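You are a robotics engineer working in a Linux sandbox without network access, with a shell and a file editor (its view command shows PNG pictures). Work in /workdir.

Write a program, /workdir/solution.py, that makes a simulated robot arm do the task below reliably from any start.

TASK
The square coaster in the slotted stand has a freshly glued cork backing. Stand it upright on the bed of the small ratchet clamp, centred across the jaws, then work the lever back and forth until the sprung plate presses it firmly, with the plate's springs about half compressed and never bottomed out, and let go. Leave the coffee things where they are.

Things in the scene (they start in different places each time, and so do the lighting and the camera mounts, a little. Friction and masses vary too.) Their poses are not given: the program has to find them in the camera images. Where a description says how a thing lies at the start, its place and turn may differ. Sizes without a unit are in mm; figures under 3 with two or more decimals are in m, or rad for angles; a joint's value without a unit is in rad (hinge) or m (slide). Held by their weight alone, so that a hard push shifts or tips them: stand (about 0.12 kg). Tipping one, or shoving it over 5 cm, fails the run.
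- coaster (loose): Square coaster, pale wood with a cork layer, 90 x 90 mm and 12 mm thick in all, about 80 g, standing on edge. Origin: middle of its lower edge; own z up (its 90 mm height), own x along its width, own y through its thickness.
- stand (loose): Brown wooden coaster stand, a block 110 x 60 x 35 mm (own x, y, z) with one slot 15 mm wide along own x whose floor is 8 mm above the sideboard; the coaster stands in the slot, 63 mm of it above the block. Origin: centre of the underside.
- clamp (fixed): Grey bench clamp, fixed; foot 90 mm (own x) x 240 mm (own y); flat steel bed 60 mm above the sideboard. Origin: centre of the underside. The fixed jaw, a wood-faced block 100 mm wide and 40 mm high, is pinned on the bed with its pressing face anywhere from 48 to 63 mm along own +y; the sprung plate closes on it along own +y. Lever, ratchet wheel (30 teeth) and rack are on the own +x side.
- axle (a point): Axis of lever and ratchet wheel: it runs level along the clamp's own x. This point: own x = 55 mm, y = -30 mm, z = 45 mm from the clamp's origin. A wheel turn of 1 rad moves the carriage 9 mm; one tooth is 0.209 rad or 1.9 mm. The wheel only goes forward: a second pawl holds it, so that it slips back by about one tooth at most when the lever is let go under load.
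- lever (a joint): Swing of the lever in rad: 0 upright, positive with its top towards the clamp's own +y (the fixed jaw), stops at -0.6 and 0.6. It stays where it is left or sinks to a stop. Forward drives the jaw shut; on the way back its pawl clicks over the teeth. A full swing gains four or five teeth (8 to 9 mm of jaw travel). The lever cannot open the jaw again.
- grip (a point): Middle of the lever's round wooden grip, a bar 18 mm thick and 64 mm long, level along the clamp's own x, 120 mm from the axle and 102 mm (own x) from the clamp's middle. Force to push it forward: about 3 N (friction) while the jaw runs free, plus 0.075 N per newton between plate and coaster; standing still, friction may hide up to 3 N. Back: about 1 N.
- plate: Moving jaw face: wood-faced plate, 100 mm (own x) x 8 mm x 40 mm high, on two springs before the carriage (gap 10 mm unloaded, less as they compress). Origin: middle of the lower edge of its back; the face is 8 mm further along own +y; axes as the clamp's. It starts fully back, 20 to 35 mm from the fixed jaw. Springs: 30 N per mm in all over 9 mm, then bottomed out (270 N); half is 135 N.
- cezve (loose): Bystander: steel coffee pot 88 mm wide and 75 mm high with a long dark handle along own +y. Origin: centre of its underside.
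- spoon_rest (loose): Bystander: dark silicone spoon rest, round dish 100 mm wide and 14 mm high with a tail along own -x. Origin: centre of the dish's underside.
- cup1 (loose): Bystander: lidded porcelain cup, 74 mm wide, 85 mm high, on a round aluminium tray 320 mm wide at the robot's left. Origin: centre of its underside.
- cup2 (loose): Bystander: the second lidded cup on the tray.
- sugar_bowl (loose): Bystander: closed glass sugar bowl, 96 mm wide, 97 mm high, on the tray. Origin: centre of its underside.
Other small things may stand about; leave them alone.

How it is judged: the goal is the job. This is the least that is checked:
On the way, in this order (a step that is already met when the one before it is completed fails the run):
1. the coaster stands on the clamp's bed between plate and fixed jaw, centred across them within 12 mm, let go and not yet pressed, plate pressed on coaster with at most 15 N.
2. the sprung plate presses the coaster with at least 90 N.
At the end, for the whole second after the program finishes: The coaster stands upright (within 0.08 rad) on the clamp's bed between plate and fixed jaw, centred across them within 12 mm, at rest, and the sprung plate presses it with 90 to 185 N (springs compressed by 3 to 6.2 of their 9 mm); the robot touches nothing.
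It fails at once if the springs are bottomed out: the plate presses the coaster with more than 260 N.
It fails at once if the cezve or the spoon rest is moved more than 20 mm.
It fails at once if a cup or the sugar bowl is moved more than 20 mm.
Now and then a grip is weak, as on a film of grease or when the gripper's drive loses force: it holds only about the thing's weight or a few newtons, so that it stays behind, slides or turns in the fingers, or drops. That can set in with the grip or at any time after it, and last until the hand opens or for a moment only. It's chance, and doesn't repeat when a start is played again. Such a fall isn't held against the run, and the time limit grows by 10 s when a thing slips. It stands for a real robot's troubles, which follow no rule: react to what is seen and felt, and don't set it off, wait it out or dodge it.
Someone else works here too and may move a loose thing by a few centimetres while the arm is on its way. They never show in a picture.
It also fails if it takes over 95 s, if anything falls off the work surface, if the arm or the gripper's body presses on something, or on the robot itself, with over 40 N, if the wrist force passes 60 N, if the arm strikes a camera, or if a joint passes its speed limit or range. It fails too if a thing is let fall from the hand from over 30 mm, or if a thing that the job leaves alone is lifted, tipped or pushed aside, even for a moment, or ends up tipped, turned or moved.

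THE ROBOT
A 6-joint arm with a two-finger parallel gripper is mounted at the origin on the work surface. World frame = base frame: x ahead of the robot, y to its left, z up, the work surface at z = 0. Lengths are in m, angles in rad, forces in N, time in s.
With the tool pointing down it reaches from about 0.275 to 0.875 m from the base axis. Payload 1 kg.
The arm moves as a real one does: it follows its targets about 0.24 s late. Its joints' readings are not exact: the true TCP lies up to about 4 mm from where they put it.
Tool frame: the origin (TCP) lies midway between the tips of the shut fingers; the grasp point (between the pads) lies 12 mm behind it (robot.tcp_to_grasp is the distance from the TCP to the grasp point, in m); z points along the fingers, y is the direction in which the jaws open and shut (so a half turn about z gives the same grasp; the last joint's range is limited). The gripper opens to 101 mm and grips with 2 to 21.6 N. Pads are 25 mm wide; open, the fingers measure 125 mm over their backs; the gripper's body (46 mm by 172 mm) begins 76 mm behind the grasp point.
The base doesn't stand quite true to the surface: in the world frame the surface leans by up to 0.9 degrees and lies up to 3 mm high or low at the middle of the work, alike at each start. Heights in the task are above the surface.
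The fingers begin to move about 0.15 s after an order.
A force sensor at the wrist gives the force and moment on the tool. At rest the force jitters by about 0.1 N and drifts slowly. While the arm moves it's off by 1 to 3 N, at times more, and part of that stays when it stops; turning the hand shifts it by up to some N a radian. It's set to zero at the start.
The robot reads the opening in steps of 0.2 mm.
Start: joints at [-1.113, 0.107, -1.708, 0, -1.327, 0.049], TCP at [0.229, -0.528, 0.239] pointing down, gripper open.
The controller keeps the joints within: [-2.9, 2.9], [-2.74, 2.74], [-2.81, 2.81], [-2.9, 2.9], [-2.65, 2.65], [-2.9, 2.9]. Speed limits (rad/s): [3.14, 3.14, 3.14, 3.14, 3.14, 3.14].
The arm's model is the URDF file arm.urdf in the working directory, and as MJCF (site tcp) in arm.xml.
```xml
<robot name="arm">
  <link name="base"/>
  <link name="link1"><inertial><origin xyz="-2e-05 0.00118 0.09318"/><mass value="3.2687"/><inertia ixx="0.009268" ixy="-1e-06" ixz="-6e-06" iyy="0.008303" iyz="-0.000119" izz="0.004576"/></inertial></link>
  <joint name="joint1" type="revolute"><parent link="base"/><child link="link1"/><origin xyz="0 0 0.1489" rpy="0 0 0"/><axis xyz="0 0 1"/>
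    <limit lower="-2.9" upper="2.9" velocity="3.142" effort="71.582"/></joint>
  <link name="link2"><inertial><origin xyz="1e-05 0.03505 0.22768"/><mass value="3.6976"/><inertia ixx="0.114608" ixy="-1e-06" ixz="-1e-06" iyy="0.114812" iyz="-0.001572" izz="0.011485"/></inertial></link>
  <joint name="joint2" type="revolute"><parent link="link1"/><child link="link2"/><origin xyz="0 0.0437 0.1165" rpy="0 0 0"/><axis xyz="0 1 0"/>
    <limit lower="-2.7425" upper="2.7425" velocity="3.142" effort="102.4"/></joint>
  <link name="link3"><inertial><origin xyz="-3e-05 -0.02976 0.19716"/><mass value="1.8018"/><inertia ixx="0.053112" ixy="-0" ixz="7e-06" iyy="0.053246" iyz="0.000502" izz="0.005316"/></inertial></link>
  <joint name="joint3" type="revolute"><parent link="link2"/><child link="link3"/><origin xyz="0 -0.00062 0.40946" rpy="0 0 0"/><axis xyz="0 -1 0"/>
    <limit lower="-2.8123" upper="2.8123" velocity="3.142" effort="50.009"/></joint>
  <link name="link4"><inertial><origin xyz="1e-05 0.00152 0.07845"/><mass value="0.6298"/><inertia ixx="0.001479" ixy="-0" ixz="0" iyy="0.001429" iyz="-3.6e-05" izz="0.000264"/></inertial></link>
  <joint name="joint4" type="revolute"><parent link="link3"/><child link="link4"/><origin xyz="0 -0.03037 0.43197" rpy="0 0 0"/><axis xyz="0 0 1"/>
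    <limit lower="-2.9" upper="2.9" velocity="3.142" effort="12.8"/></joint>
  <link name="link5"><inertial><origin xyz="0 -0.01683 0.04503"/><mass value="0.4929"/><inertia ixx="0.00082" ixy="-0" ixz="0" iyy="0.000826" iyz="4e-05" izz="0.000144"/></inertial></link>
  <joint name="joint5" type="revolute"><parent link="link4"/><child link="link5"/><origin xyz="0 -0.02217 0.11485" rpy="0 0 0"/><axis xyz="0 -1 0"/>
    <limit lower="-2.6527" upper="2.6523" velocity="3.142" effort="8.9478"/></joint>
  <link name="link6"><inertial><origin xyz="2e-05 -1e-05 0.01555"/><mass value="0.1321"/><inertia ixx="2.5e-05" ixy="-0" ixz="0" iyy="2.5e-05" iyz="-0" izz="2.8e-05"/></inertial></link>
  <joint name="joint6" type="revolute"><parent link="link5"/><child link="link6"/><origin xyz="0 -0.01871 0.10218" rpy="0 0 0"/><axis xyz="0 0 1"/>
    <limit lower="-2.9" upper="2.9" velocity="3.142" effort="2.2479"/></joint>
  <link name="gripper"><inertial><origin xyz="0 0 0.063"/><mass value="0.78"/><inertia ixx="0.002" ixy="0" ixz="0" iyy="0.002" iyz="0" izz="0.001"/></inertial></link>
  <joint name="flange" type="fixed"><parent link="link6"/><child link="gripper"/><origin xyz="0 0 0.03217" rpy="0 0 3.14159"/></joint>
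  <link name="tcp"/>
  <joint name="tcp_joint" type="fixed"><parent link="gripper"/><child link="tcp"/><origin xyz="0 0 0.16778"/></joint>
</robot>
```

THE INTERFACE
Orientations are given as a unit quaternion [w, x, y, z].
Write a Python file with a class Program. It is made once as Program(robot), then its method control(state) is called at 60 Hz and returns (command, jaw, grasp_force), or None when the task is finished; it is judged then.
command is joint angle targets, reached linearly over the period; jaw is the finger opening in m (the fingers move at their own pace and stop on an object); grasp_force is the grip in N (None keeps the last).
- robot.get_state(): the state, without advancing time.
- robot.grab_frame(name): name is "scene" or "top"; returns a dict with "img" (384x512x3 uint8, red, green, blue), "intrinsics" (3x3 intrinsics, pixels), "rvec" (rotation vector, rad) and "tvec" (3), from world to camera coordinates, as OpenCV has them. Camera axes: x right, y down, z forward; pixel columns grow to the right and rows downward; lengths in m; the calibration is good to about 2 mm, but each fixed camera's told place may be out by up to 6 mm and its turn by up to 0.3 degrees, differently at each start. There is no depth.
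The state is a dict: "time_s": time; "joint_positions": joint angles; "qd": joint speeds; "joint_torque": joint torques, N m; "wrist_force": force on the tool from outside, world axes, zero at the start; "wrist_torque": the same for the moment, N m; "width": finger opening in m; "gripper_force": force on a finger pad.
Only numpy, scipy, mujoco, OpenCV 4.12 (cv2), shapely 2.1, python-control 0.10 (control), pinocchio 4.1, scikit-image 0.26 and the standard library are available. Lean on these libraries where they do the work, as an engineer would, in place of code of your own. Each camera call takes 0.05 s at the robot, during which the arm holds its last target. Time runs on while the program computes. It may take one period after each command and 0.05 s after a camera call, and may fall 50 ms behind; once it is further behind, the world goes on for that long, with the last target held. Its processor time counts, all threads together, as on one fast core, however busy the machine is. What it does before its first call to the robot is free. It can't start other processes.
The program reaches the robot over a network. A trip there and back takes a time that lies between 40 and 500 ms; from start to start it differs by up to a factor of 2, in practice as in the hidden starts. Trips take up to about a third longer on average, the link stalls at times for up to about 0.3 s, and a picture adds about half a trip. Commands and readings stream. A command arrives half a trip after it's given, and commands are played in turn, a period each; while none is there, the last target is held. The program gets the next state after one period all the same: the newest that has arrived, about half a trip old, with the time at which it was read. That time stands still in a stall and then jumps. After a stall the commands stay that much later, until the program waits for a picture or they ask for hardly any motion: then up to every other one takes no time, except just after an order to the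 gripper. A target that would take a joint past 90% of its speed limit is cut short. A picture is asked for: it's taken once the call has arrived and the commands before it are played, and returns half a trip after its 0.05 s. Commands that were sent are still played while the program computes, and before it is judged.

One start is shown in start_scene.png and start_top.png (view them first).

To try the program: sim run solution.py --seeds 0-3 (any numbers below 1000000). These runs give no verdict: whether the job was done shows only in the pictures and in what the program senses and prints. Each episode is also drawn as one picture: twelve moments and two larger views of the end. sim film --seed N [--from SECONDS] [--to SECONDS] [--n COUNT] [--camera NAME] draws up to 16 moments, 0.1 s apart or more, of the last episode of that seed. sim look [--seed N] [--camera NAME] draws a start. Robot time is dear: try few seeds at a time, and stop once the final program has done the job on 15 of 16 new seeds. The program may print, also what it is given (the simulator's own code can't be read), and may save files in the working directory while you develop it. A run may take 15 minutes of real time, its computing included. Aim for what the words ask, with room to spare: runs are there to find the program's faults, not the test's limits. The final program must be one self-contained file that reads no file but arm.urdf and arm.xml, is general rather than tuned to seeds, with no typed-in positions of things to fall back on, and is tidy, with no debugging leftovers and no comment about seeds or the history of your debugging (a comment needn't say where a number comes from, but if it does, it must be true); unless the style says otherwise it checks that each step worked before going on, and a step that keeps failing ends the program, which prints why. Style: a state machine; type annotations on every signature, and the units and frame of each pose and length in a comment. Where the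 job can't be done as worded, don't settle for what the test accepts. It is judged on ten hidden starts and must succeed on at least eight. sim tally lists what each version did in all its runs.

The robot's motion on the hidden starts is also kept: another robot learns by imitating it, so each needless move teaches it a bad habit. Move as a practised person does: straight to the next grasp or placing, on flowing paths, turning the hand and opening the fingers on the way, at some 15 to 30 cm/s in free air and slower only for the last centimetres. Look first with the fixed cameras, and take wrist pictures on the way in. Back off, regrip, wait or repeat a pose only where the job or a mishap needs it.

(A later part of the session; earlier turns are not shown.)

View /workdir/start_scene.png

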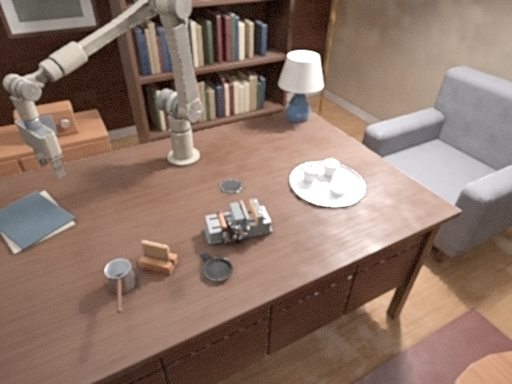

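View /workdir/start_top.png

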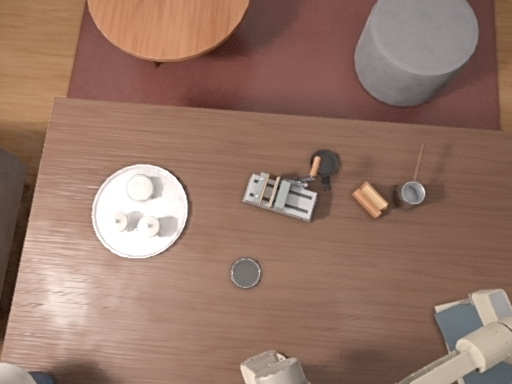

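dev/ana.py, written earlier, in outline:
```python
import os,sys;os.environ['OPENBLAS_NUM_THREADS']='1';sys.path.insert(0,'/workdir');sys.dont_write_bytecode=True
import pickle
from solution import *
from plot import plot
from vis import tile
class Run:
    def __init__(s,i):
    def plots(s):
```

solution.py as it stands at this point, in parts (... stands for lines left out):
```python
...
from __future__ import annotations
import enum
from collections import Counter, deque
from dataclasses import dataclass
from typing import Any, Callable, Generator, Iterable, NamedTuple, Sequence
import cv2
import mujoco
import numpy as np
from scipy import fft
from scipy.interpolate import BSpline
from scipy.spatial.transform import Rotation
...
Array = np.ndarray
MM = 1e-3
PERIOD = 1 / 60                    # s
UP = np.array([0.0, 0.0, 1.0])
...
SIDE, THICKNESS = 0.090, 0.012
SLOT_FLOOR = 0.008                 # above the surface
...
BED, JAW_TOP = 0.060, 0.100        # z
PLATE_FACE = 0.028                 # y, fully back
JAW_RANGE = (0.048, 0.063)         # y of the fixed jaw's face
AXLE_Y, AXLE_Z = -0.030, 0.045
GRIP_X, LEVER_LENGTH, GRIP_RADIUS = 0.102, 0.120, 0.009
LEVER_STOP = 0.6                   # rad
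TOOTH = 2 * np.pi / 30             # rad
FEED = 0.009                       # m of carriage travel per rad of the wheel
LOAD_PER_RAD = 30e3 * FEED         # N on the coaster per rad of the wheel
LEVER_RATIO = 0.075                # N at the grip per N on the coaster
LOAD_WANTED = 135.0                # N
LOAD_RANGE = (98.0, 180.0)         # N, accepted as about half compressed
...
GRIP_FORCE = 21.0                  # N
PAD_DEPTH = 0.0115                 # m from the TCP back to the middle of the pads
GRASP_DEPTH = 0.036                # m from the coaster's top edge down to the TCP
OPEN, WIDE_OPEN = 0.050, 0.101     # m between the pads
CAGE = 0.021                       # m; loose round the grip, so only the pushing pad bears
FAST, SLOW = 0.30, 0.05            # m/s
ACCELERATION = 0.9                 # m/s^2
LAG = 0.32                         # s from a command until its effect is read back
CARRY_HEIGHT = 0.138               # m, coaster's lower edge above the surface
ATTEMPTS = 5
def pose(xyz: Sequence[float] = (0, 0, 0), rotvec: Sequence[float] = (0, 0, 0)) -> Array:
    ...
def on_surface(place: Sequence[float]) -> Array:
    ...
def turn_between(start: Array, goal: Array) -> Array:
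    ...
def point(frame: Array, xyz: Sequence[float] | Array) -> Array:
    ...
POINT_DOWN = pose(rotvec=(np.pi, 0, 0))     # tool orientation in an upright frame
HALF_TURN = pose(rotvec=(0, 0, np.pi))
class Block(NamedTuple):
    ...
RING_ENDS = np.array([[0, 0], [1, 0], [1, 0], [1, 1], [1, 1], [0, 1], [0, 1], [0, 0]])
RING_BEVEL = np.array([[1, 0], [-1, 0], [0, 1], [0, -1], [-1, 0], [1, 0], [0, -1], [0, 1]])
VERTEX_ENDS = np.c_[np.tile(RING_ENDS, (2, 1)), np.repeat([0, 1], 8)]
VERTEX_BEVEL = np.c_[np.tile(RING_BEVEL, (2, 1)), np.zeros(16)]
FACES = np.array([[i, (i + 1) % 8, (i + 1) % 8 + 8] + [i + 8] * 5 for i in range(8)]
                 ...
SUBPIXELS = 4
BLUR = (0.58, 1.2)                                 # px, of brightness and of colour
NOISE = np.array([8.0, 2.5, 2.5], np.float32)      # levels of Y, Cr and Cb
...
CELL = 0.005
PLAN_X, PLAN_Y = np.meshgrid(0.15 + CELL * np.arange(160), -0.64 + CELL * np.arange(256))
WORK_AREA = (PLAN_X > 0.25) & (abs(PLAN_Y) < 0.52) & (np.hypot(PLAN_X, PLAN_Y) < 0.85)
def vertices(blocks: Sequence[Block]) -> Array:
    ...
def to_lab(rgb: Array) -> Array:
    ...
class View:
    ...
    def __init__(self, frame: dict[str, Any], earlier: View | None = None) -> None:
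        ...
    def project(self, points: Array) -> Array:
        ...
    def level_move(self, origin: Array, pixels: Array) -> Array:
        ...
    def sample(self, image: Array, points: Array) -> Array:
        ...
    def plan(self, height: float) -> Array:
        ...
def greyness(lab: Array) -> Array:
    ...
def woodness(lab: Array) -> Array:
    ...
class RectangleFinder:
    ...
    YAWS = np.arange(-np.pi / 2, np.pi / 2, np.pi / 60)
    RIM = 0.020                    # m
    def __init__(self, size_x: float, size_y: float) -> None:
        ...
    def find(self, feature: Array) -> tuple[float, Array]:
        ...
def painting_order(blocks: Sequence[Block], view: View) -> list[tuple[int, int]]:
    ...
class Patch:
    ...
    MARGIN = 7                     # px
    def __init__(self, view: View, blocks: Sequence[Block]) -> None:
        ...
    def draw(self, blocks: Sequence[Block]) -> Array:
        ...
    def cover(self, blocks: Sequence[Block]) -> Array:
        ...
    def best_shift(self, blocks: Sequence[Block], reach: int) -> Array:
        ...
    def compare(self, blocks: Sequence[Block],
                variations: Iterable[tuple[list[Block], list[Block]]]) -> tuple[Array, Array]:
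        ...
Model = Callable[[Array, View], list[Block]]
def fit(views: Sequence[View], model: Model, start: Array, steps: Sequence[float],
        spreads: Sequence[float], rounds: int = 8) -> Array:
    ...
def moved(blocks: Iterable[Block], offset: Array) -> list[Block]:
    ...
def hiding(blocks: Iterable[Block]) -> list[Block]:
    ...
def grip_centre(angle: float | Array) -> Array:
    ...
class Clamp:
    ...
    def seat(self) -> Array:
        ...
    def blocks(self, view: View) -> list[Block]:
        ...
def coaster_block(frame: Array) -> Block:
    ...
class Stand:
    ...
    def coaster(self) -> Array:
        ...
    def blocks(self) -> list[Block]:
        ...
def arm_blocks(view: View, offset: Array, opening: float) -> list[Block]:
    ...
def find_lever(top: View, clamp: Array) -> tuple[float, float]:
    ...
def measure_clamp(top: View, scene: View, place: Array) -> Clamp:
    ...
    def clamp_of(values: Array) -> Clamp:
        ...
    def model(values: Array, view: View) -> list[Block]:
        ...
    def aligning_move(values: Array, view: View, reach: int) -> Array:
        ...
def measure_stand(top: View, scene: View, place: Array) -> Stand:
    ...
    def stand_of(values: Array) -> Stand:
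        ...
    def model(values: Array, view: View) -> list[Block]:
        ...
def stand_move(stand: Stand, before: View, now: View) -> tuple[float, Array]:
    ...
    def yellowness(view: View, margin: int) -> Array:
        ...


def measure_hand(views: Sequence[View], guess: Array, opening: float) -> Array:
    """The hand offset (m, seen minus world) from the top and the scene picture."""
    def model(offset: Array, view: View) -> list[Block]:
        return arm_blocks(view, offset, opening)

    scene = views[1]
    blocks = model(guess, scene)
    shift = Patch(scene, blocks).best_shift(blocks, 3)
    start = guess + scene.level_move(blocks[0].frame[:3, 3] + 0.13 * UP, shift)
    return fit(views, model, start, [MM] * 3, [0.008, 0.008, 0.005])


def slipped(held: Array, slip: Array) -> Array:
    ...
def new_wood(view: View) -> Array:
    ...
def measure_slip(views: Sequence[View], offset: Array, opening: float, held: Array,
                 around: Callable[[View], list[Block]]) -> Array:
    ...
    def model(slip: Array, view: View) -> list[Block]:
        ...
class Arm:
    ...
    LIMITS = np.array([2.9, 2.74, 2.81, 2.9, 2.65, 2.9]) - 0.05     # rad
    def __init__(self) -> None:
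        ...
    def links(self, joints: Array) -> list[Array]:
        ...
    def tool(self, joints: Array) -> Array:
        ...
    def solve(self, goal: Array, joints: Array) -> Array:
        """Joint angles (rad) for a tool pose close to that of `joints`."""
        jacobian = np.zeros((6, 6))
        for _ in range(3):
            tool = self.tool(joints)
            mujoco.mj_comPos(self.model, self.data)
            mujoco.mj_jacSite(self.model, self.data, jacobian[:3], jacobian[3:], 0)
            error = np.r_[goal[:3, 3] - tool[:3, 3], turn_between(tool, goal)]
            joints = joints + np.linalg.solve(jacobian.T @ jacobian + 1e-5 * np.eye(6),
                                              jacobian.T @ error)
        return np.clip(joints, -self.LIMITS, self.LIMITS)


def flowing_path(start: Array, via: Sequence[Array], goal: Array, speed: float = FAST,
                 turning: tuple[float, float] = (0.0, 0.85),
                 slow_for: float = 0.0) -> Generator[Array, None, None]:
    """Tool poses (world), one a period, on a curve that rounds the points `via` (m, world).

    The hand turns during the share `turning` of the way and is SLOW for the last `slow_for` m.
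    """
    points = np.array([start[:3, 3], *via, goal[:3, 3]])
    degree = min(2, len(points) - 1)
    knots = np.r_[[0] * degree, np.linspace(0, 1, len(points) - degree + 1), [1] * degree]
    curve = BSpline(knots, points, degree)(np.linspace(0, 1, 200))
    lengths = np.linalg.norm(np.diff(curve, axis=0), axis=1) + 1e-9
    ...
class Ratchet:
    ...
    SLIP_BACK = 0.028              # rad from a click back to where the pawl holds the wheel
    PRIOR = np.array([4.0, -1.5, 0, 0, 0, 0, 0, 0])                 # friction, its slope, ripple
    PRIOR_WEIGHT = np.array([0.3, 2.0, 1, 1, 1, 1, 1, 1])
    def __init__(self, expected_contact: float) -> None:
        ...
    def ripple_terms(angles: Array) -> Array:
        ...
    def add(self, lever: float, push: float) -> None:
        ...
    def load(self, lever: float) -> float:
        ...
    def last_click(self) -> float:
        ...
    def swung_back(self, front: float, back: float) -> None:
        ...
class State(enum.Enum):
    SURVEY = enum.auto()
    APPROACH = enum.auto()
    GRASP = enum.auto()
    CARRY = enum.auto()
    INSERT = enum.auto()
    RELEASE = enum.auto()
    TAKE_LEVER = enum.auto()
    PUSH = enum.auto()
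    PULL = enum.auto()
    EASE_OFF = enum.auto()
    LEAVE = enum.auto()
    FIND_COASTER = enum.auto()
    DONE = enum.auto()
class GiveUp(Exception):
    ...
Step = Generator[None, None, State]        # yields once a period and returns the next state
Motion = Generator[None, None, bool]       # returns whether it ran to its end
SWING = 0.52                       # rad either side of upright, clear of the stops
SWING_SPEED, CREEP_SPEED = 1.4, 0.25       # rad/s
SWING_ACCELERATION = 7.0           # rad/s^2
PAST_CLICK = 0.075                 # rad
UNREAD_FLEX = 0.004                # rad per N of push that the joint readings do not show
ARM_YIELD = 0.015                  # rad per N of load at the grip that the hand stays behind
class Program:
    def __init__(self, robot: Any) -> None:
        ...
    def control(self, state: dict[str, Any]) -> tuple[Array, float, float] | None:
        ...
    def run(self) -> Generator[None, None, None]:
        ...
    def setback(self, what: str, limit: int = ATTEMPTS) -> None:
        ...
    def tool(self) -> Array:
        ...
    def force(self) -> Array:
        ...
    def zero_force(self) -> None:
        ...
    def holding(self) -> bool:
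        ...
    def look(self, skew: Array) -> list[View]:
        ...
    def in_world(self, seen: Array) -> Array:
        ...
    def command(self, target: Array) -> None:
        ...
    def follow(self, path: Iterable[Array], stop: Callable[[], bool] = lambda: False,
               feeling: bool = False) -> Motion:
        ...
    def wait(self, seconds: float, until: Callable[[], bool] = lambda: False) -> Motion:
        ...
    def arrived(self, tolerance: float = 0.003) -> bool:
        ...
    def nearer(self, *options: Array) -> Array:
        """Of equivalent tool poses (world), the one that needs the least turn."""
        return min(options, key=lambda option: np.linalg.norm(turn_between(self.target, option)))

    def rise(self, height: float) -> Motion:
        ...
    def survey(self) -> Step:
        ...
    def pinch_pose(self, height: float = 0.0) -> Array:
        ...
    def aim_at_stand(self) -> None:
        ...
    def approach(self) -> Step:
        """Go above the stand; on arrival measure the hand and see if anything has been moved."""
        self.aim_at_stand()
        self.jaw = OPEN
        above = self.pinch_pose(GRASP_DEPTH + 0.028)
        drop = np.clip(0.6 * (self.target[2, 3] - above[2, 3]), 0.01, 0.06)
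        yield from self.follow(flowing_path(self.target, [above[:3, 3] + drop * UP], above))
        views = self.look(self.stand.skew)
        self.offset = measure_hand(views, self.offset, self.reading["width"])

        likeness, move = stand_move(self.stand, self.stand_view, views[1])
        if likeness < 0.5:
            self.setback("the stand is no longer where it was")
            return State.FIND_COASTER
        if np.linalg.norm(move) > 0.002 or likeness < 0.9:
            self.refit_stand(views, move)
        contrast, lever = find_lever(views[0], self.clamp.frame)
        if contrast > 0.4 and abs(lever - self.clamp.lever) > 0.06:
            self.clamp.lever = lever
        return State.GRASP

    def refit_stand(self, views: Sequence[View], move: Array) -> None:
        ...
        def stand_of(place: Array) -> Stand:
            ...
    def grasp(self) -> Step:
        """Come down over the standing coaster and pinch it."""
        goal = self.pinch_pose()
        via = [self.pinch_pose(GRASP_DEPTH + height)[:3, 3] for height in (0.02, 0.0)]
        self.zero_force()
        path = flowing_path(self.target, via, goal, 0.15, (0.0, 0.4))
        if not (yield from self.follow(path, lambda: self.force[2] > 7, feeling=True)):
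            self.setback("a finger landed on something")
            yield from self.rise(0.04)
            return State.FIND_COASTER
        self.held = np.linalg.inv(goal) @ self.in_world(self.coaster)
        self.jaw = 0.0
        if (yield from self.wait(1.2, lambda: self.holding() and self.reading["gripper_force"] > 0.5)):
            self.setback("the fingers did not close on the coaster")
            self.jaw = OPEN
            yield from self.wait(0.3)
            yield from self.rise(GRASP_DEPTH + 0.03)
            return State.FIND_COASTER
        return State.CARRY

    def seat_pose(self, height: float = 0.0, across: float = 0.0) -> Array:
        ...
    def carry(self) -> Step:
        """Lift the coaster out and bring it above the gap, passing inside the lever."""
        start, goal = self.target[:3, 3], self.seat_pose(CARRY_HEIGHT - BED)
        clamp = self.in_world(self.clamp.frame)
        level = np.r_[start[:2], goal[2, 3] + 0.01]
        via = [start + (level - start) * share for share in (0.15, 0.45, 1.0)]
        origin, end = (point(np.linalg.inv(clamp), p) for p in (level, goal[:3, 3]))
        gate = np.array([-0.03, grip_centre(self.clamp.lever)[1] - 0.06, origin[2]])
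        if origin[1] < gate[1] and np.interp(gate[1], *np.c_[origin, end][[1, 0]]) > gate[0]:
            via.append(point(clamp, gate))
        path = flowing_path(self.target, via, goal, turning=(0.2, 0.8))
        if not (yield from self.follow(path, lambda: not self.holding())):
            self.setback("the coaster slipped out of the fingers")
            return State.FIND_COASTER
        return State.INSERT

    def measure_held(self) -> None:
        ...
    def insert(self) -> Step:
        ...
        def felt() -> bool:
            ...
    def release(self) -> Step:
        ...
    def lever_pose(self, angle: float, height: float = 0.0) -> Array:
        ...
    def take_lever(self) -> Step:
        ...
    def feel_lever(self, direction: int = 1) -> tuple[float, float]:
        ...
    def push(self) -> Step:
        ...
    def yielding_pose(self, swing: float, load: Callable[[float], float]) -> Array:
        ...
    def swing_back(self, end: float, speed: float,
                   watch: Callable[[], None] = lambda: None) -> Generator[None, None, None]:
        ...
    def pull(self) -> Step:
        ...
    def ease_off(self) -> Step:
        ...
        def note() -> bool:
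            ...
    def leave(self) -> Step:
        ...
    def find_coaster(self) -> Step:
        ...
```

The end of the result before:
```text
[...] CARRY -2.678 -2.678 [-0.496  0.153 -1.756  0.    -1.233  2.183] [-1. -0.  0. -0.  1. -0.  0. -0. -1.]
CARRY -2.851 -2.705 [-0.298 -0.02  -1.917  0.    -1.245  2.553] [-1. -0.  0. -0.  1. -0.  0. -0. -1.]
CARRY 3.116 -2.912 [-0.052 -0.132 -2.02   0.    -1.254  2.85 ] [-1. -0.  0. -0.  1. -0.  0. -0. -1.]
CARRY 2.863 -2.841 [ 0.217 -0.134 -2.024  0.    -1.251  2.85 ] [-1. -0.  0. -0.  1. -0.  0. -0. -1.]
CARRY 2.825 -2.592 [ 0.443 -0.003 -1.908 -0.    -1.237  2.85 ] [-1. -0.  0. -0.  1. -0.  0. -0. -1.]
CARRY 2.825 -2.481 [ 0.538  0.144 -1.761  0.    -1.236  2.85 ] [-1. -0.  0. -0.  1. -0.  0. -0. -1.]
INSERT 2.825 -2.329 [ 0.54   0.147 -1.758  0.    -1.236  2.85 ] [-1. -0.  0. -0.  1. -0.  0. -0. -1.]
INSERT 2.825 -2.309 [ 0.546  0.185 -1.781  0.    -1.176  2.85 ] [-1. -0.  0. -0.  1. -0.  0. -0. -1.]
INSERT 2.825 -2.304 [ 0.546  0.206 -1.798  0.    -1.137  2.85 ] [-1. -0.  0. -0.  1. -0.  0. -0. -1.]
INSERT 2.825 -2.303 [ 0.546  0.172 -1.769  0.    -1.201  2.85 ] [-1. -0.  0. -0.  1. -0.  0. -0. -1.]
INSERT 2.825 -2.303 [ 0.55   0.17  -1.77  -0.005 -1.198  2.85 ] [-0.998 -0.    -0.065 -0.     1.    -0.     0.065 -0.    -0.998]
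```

```bash
cd /workdir; python - <<'E'
s=open('solution.py').read()
def rep(a,b):
    global s
    assert s.count(a)==1,(s.count(a),a);s=s.replace(a,b)
rep('''        return np.clip(joints, -self.LIMITS, self.LIMITS)
''','''        return np.clip(joints, -self.LIMITS, self.LIMITS)

    def travel(self, joints: Array, goal: Array) -> tuple[float, Array]:
        """Joint travel (rad, infinite if out of range) straight to a pose, and the joints there."""
        start, total = self.tool(joints), 0.0
        turn = turn_between(start, goal)
        for share in np.linspace(0.125, 1, 8):
            between = pose(rotvec=share * turn) @ start
            between[:3, 3] = start[:3, 3] + share * (goal[:3, 3] - start[:3, 3])
            joints, before = self.solve(between, joints), joints
            total += abs(joints - before).sum()
            if (abs(joints) > self.LIMITS - 0.1).any():
                return np.inf, joints
        return total, joints
''')
rep('''the one that needs the least turn."""
        return min(options, key=lambda option: np.linalg.norm(turn_between(self.target, option)))''','''the one that needs the least joint travel."""
        return min(options, key=lambda option: self.arm.travel(self.joints, option)[0])''')
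rep('''        via = [self.pinch_pose(GRASP_DEPTH + height)[:3, 3] for height in (0.02, 0.0)]''','''        via = [goal[:3, 3] + (GRASP_DEPTH + height) * UP for height in (0.02, 0.0)]''')
rep("self.offset = measure_hand(views, self.offset, self.reading[\"width\"])","self.offset = measure_hand(views[1:], self.offset, self.reading[\"width\"])")
rep('''from the top and the scene picture."""''','''from pictures, the last of them the scene's."""''')
rep("    scene = views[1]\n","    scene = views[-1]\n")
rep("return fit(views, model, start, [MM] * 3, [0.008, 0.008, 0.005])","return fit(views, model, start, [MM] * 3, [0.01, 0.01, 0.002])")
rep("via = [start + (level - start) * share for share in (0.15, 0.45, 1.0)]","via = [start + 0.01 * UP, level]")
open('solution.py','w').write(s)
E
sim run dev/wrap.py --seeds 15-16; python dev/ana.py 102 103
```

View /tmp/a.png

```text
seed 15: ran (23.22 s, 0.48 s of it while the program computed)
  peaks (forces smoothed over 0.04 s; joint_speed as a share of its limit): {'wrist_N': 18.73, 'joint_speed': 0.37}
  printed:
    9.5 s: the coaster missed the gap
    The plate presses with about 139 N.
    id 103 APPROACH@0.0 GRASP@2.5 CARRY@4.1 INSERT@7.3 RELEASE@12.9 TAKE_LEVER@13.2 PUSH@15.2 PULL@15.9 PUSH@16.9 PULL@18.1 PUSH@19.0 EASE_OFF@20.2 LEAVE@21.1 DONE@21.8
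seed 16: ran (17.5 s, 0.26 s of it while the program computed)
  peaks (forces smoothed over 0.04 s; joint_speed as a share of its limit): {'wrist_N': 16.09, 'joint_speed': 0.52}
  printed:
    The plate presses with about 136 N.
    id 102 APPROACH@0.0 GRASP@2.5 CARRY@4.0 INSERT@5.6 RELEASE@7.9 TAKE_LEVER@8.2 PULL@10.0 PUSH@10.8 PULL@11.8 PUSH@12.8 EASE_OFF@14.6 LEAVE@15.4 DONE@16.1
seed 15 drawn, picture: /workdir/pics/film_25_15.png
seed 16 drawn, picture: /workdir/pics/film_25_16.png
2 run
102 jaw 48.0 skew [10.4  8.   0. ] [11.   7.9  0. ]
   APPROACH off [-10.1  -6.1   0. ] held [0. 0. 0.] z 0.141 0.1314
   INSERT off [-3.8 -8.4 -0.2] held [-3.6  0.  55.7] z 0.1923 0.1922
103 jaw 48.0 skew [ 6.5 -2.9  0. ] [ 0.9 -3.5  0. ]
   APPROACH off [-2.   3.8  1.8] held [0. 0. 0.] z 0.1381 0.1289
   INSERT off [-19.7  11.8  -8.9] held [ 1.8  0.  59.8] z 0.1901 0.1904
   INSERT off [-19.5  12.   -9.6] held [ 5.9  0.  54.6] z 0.1731 0.1747
```

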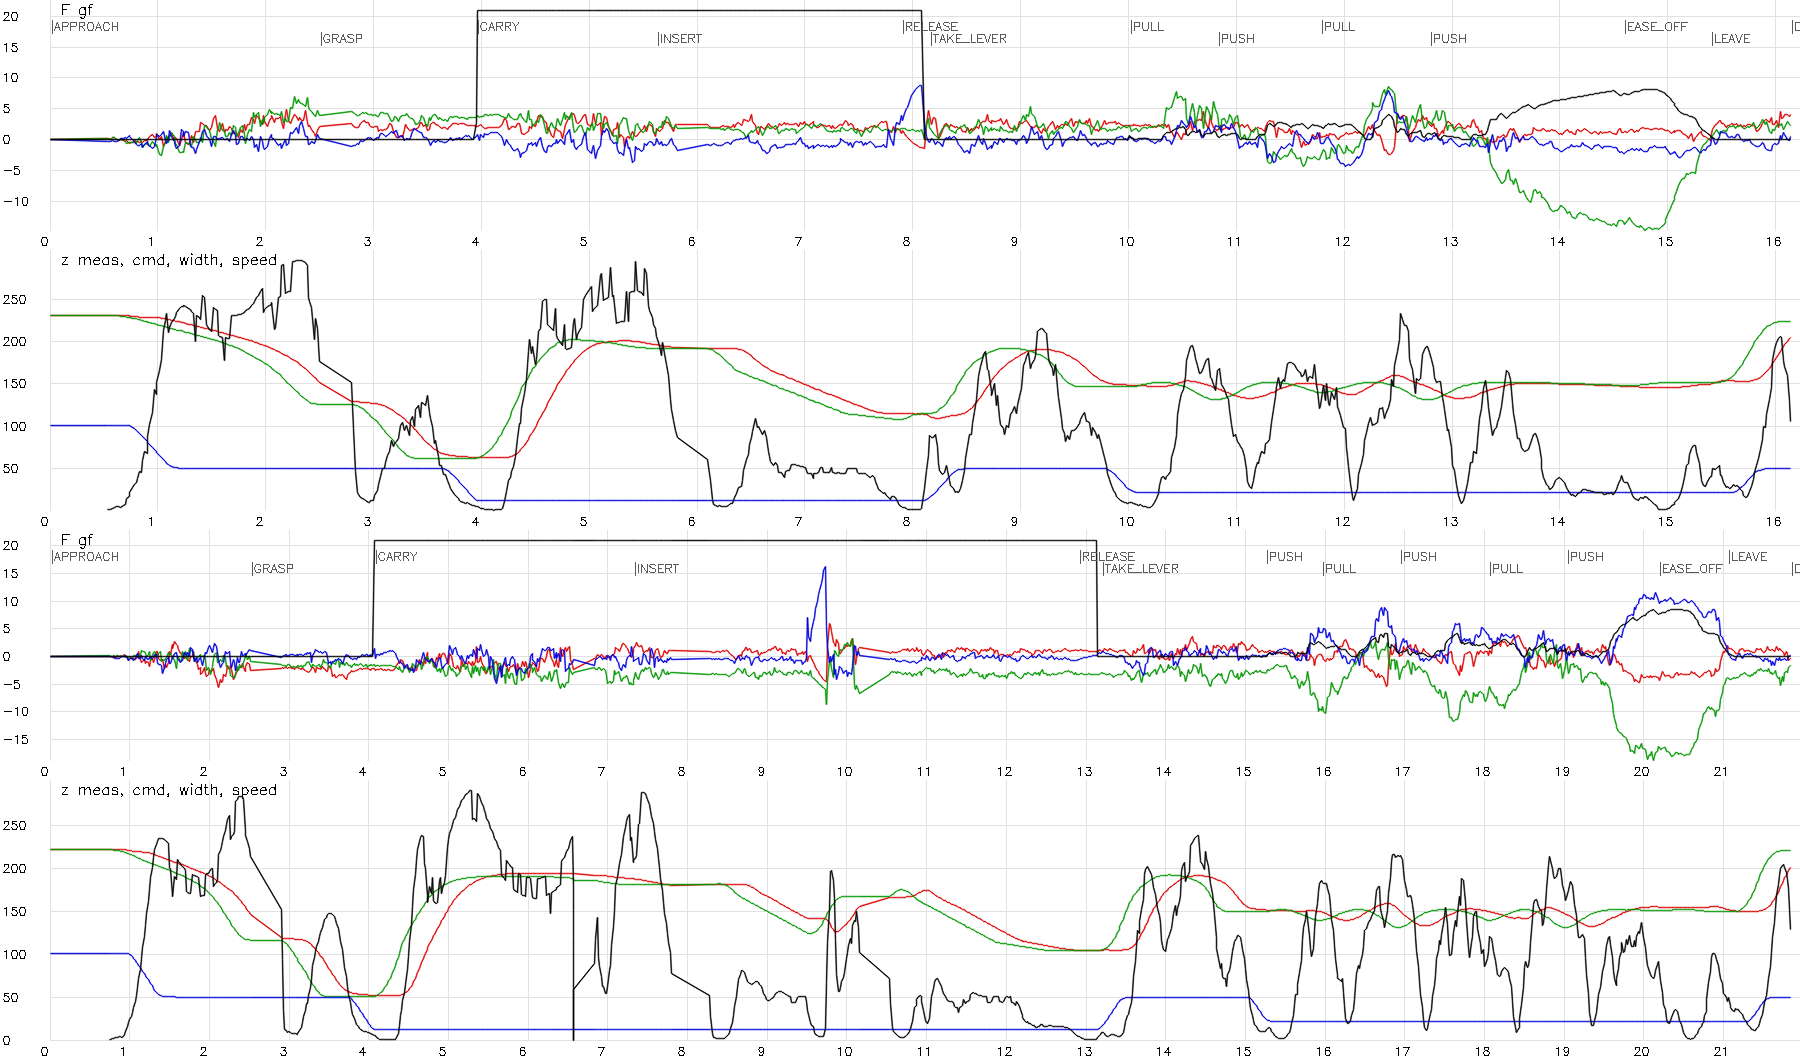

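View /tmp/b.png

```bash
cd /workdir; cat > dev/lev.py <<'E'
from ana import *
ims=[]
for i in sys.argv[1:]:
    r=Run(int(i));L=r.log;S=[];cur=None;S2=[]
    for k,l in enumerate(L):
        if l['tag'] in('PUSH','PULL','EASE_OFF'):
            p=Program.__new__(Program);p.clamp=r.clamp;p.offset=l['off'];p.reading=l['st'];p.arm=ARM;p.forces=[x['st']['wrist_force'] for x in L[k-3:k+1]];p.force_zero=l['fz']
            a,f=p.feel_lever()
            if l['tag']=='PUSH' and L[k-1]['tag']!='PUSH' or cur is None: cur=[];S.append(cur)
            cur.append((a,f));S2.append((l['st']['time_s'],a,l['swing'],l['r'][4],(r.m[k,2]+PAD_DEPTH-grip_centre(a)[2])*10))
    rr=L[-1]['r'];print(i,'contact,earliest,click,teeth,last,expected',np.round(rr,3).tolist(),'lever0',round(r.clamp.lever,2),'max',np.max([c[0] for c in S[-1]]).round(3),'ends',[(np.min([c[0] for c in s]).round(2),np.max([c[0] for c in s]).round(2)) for s in S])
    S2=np.array(S2);S2[:,3]=np.clip(S2[:,3],-1,1)
    ims.append(np.hstack([plot([np.array(c).T for c in S],f'{i}',W=1100,H=330),plot([(S2[:,0],S2[:,k]) for k in(1,2,3,4)],'a, swing, click, dz*10',W=800,H=330)]))
cv2.imwrite('/tmp/c.png',np.vstack(ims))
E
python dev/lev.py 102 103
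```

View /tmp/c.png

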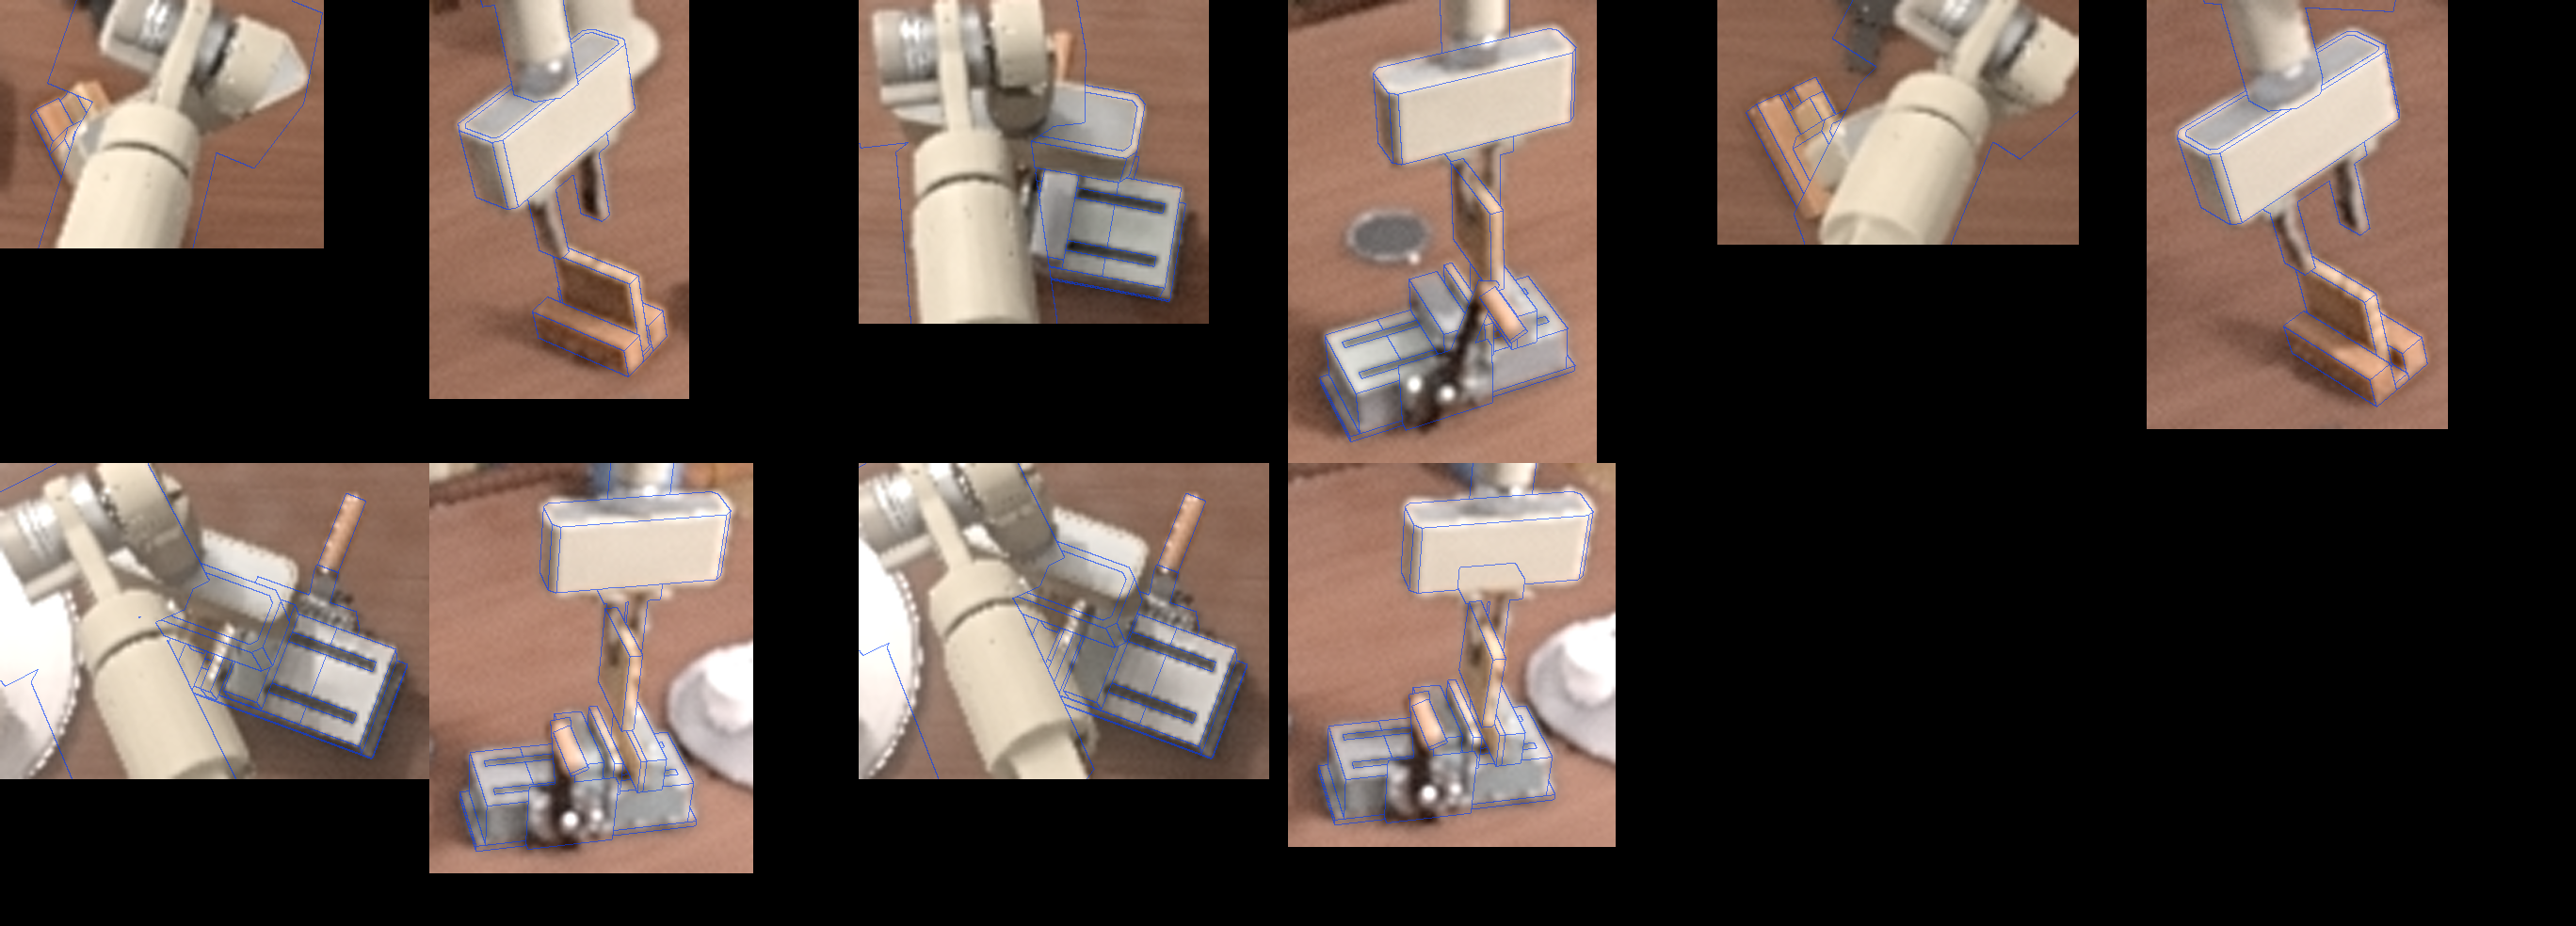

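```text
102 contact,earliest,click,teeth,last,expected [1.169, 1.161, 0.012, 7.0, 0.222, 1.377] lever0 0.38 max 0.305 ends [(np.float64(-0.24), np.float64(0.37)), (np.float64(-0.5), np.float64(0.55)), (np.float64(-0.49), np.float64(0.3))]
103 contact,earliest,click,teeth,last,expected [1.212, 1.204, 0.072, 8.0, 0.072, 0.876] lever0 -0.12 max 0.201 ends [(np.float64(-0.16), np.float64(0.56)), (np.float64(-0.49), np.float64(0.54)), (np.float64(-0.5), np.float64(0.2))]
```

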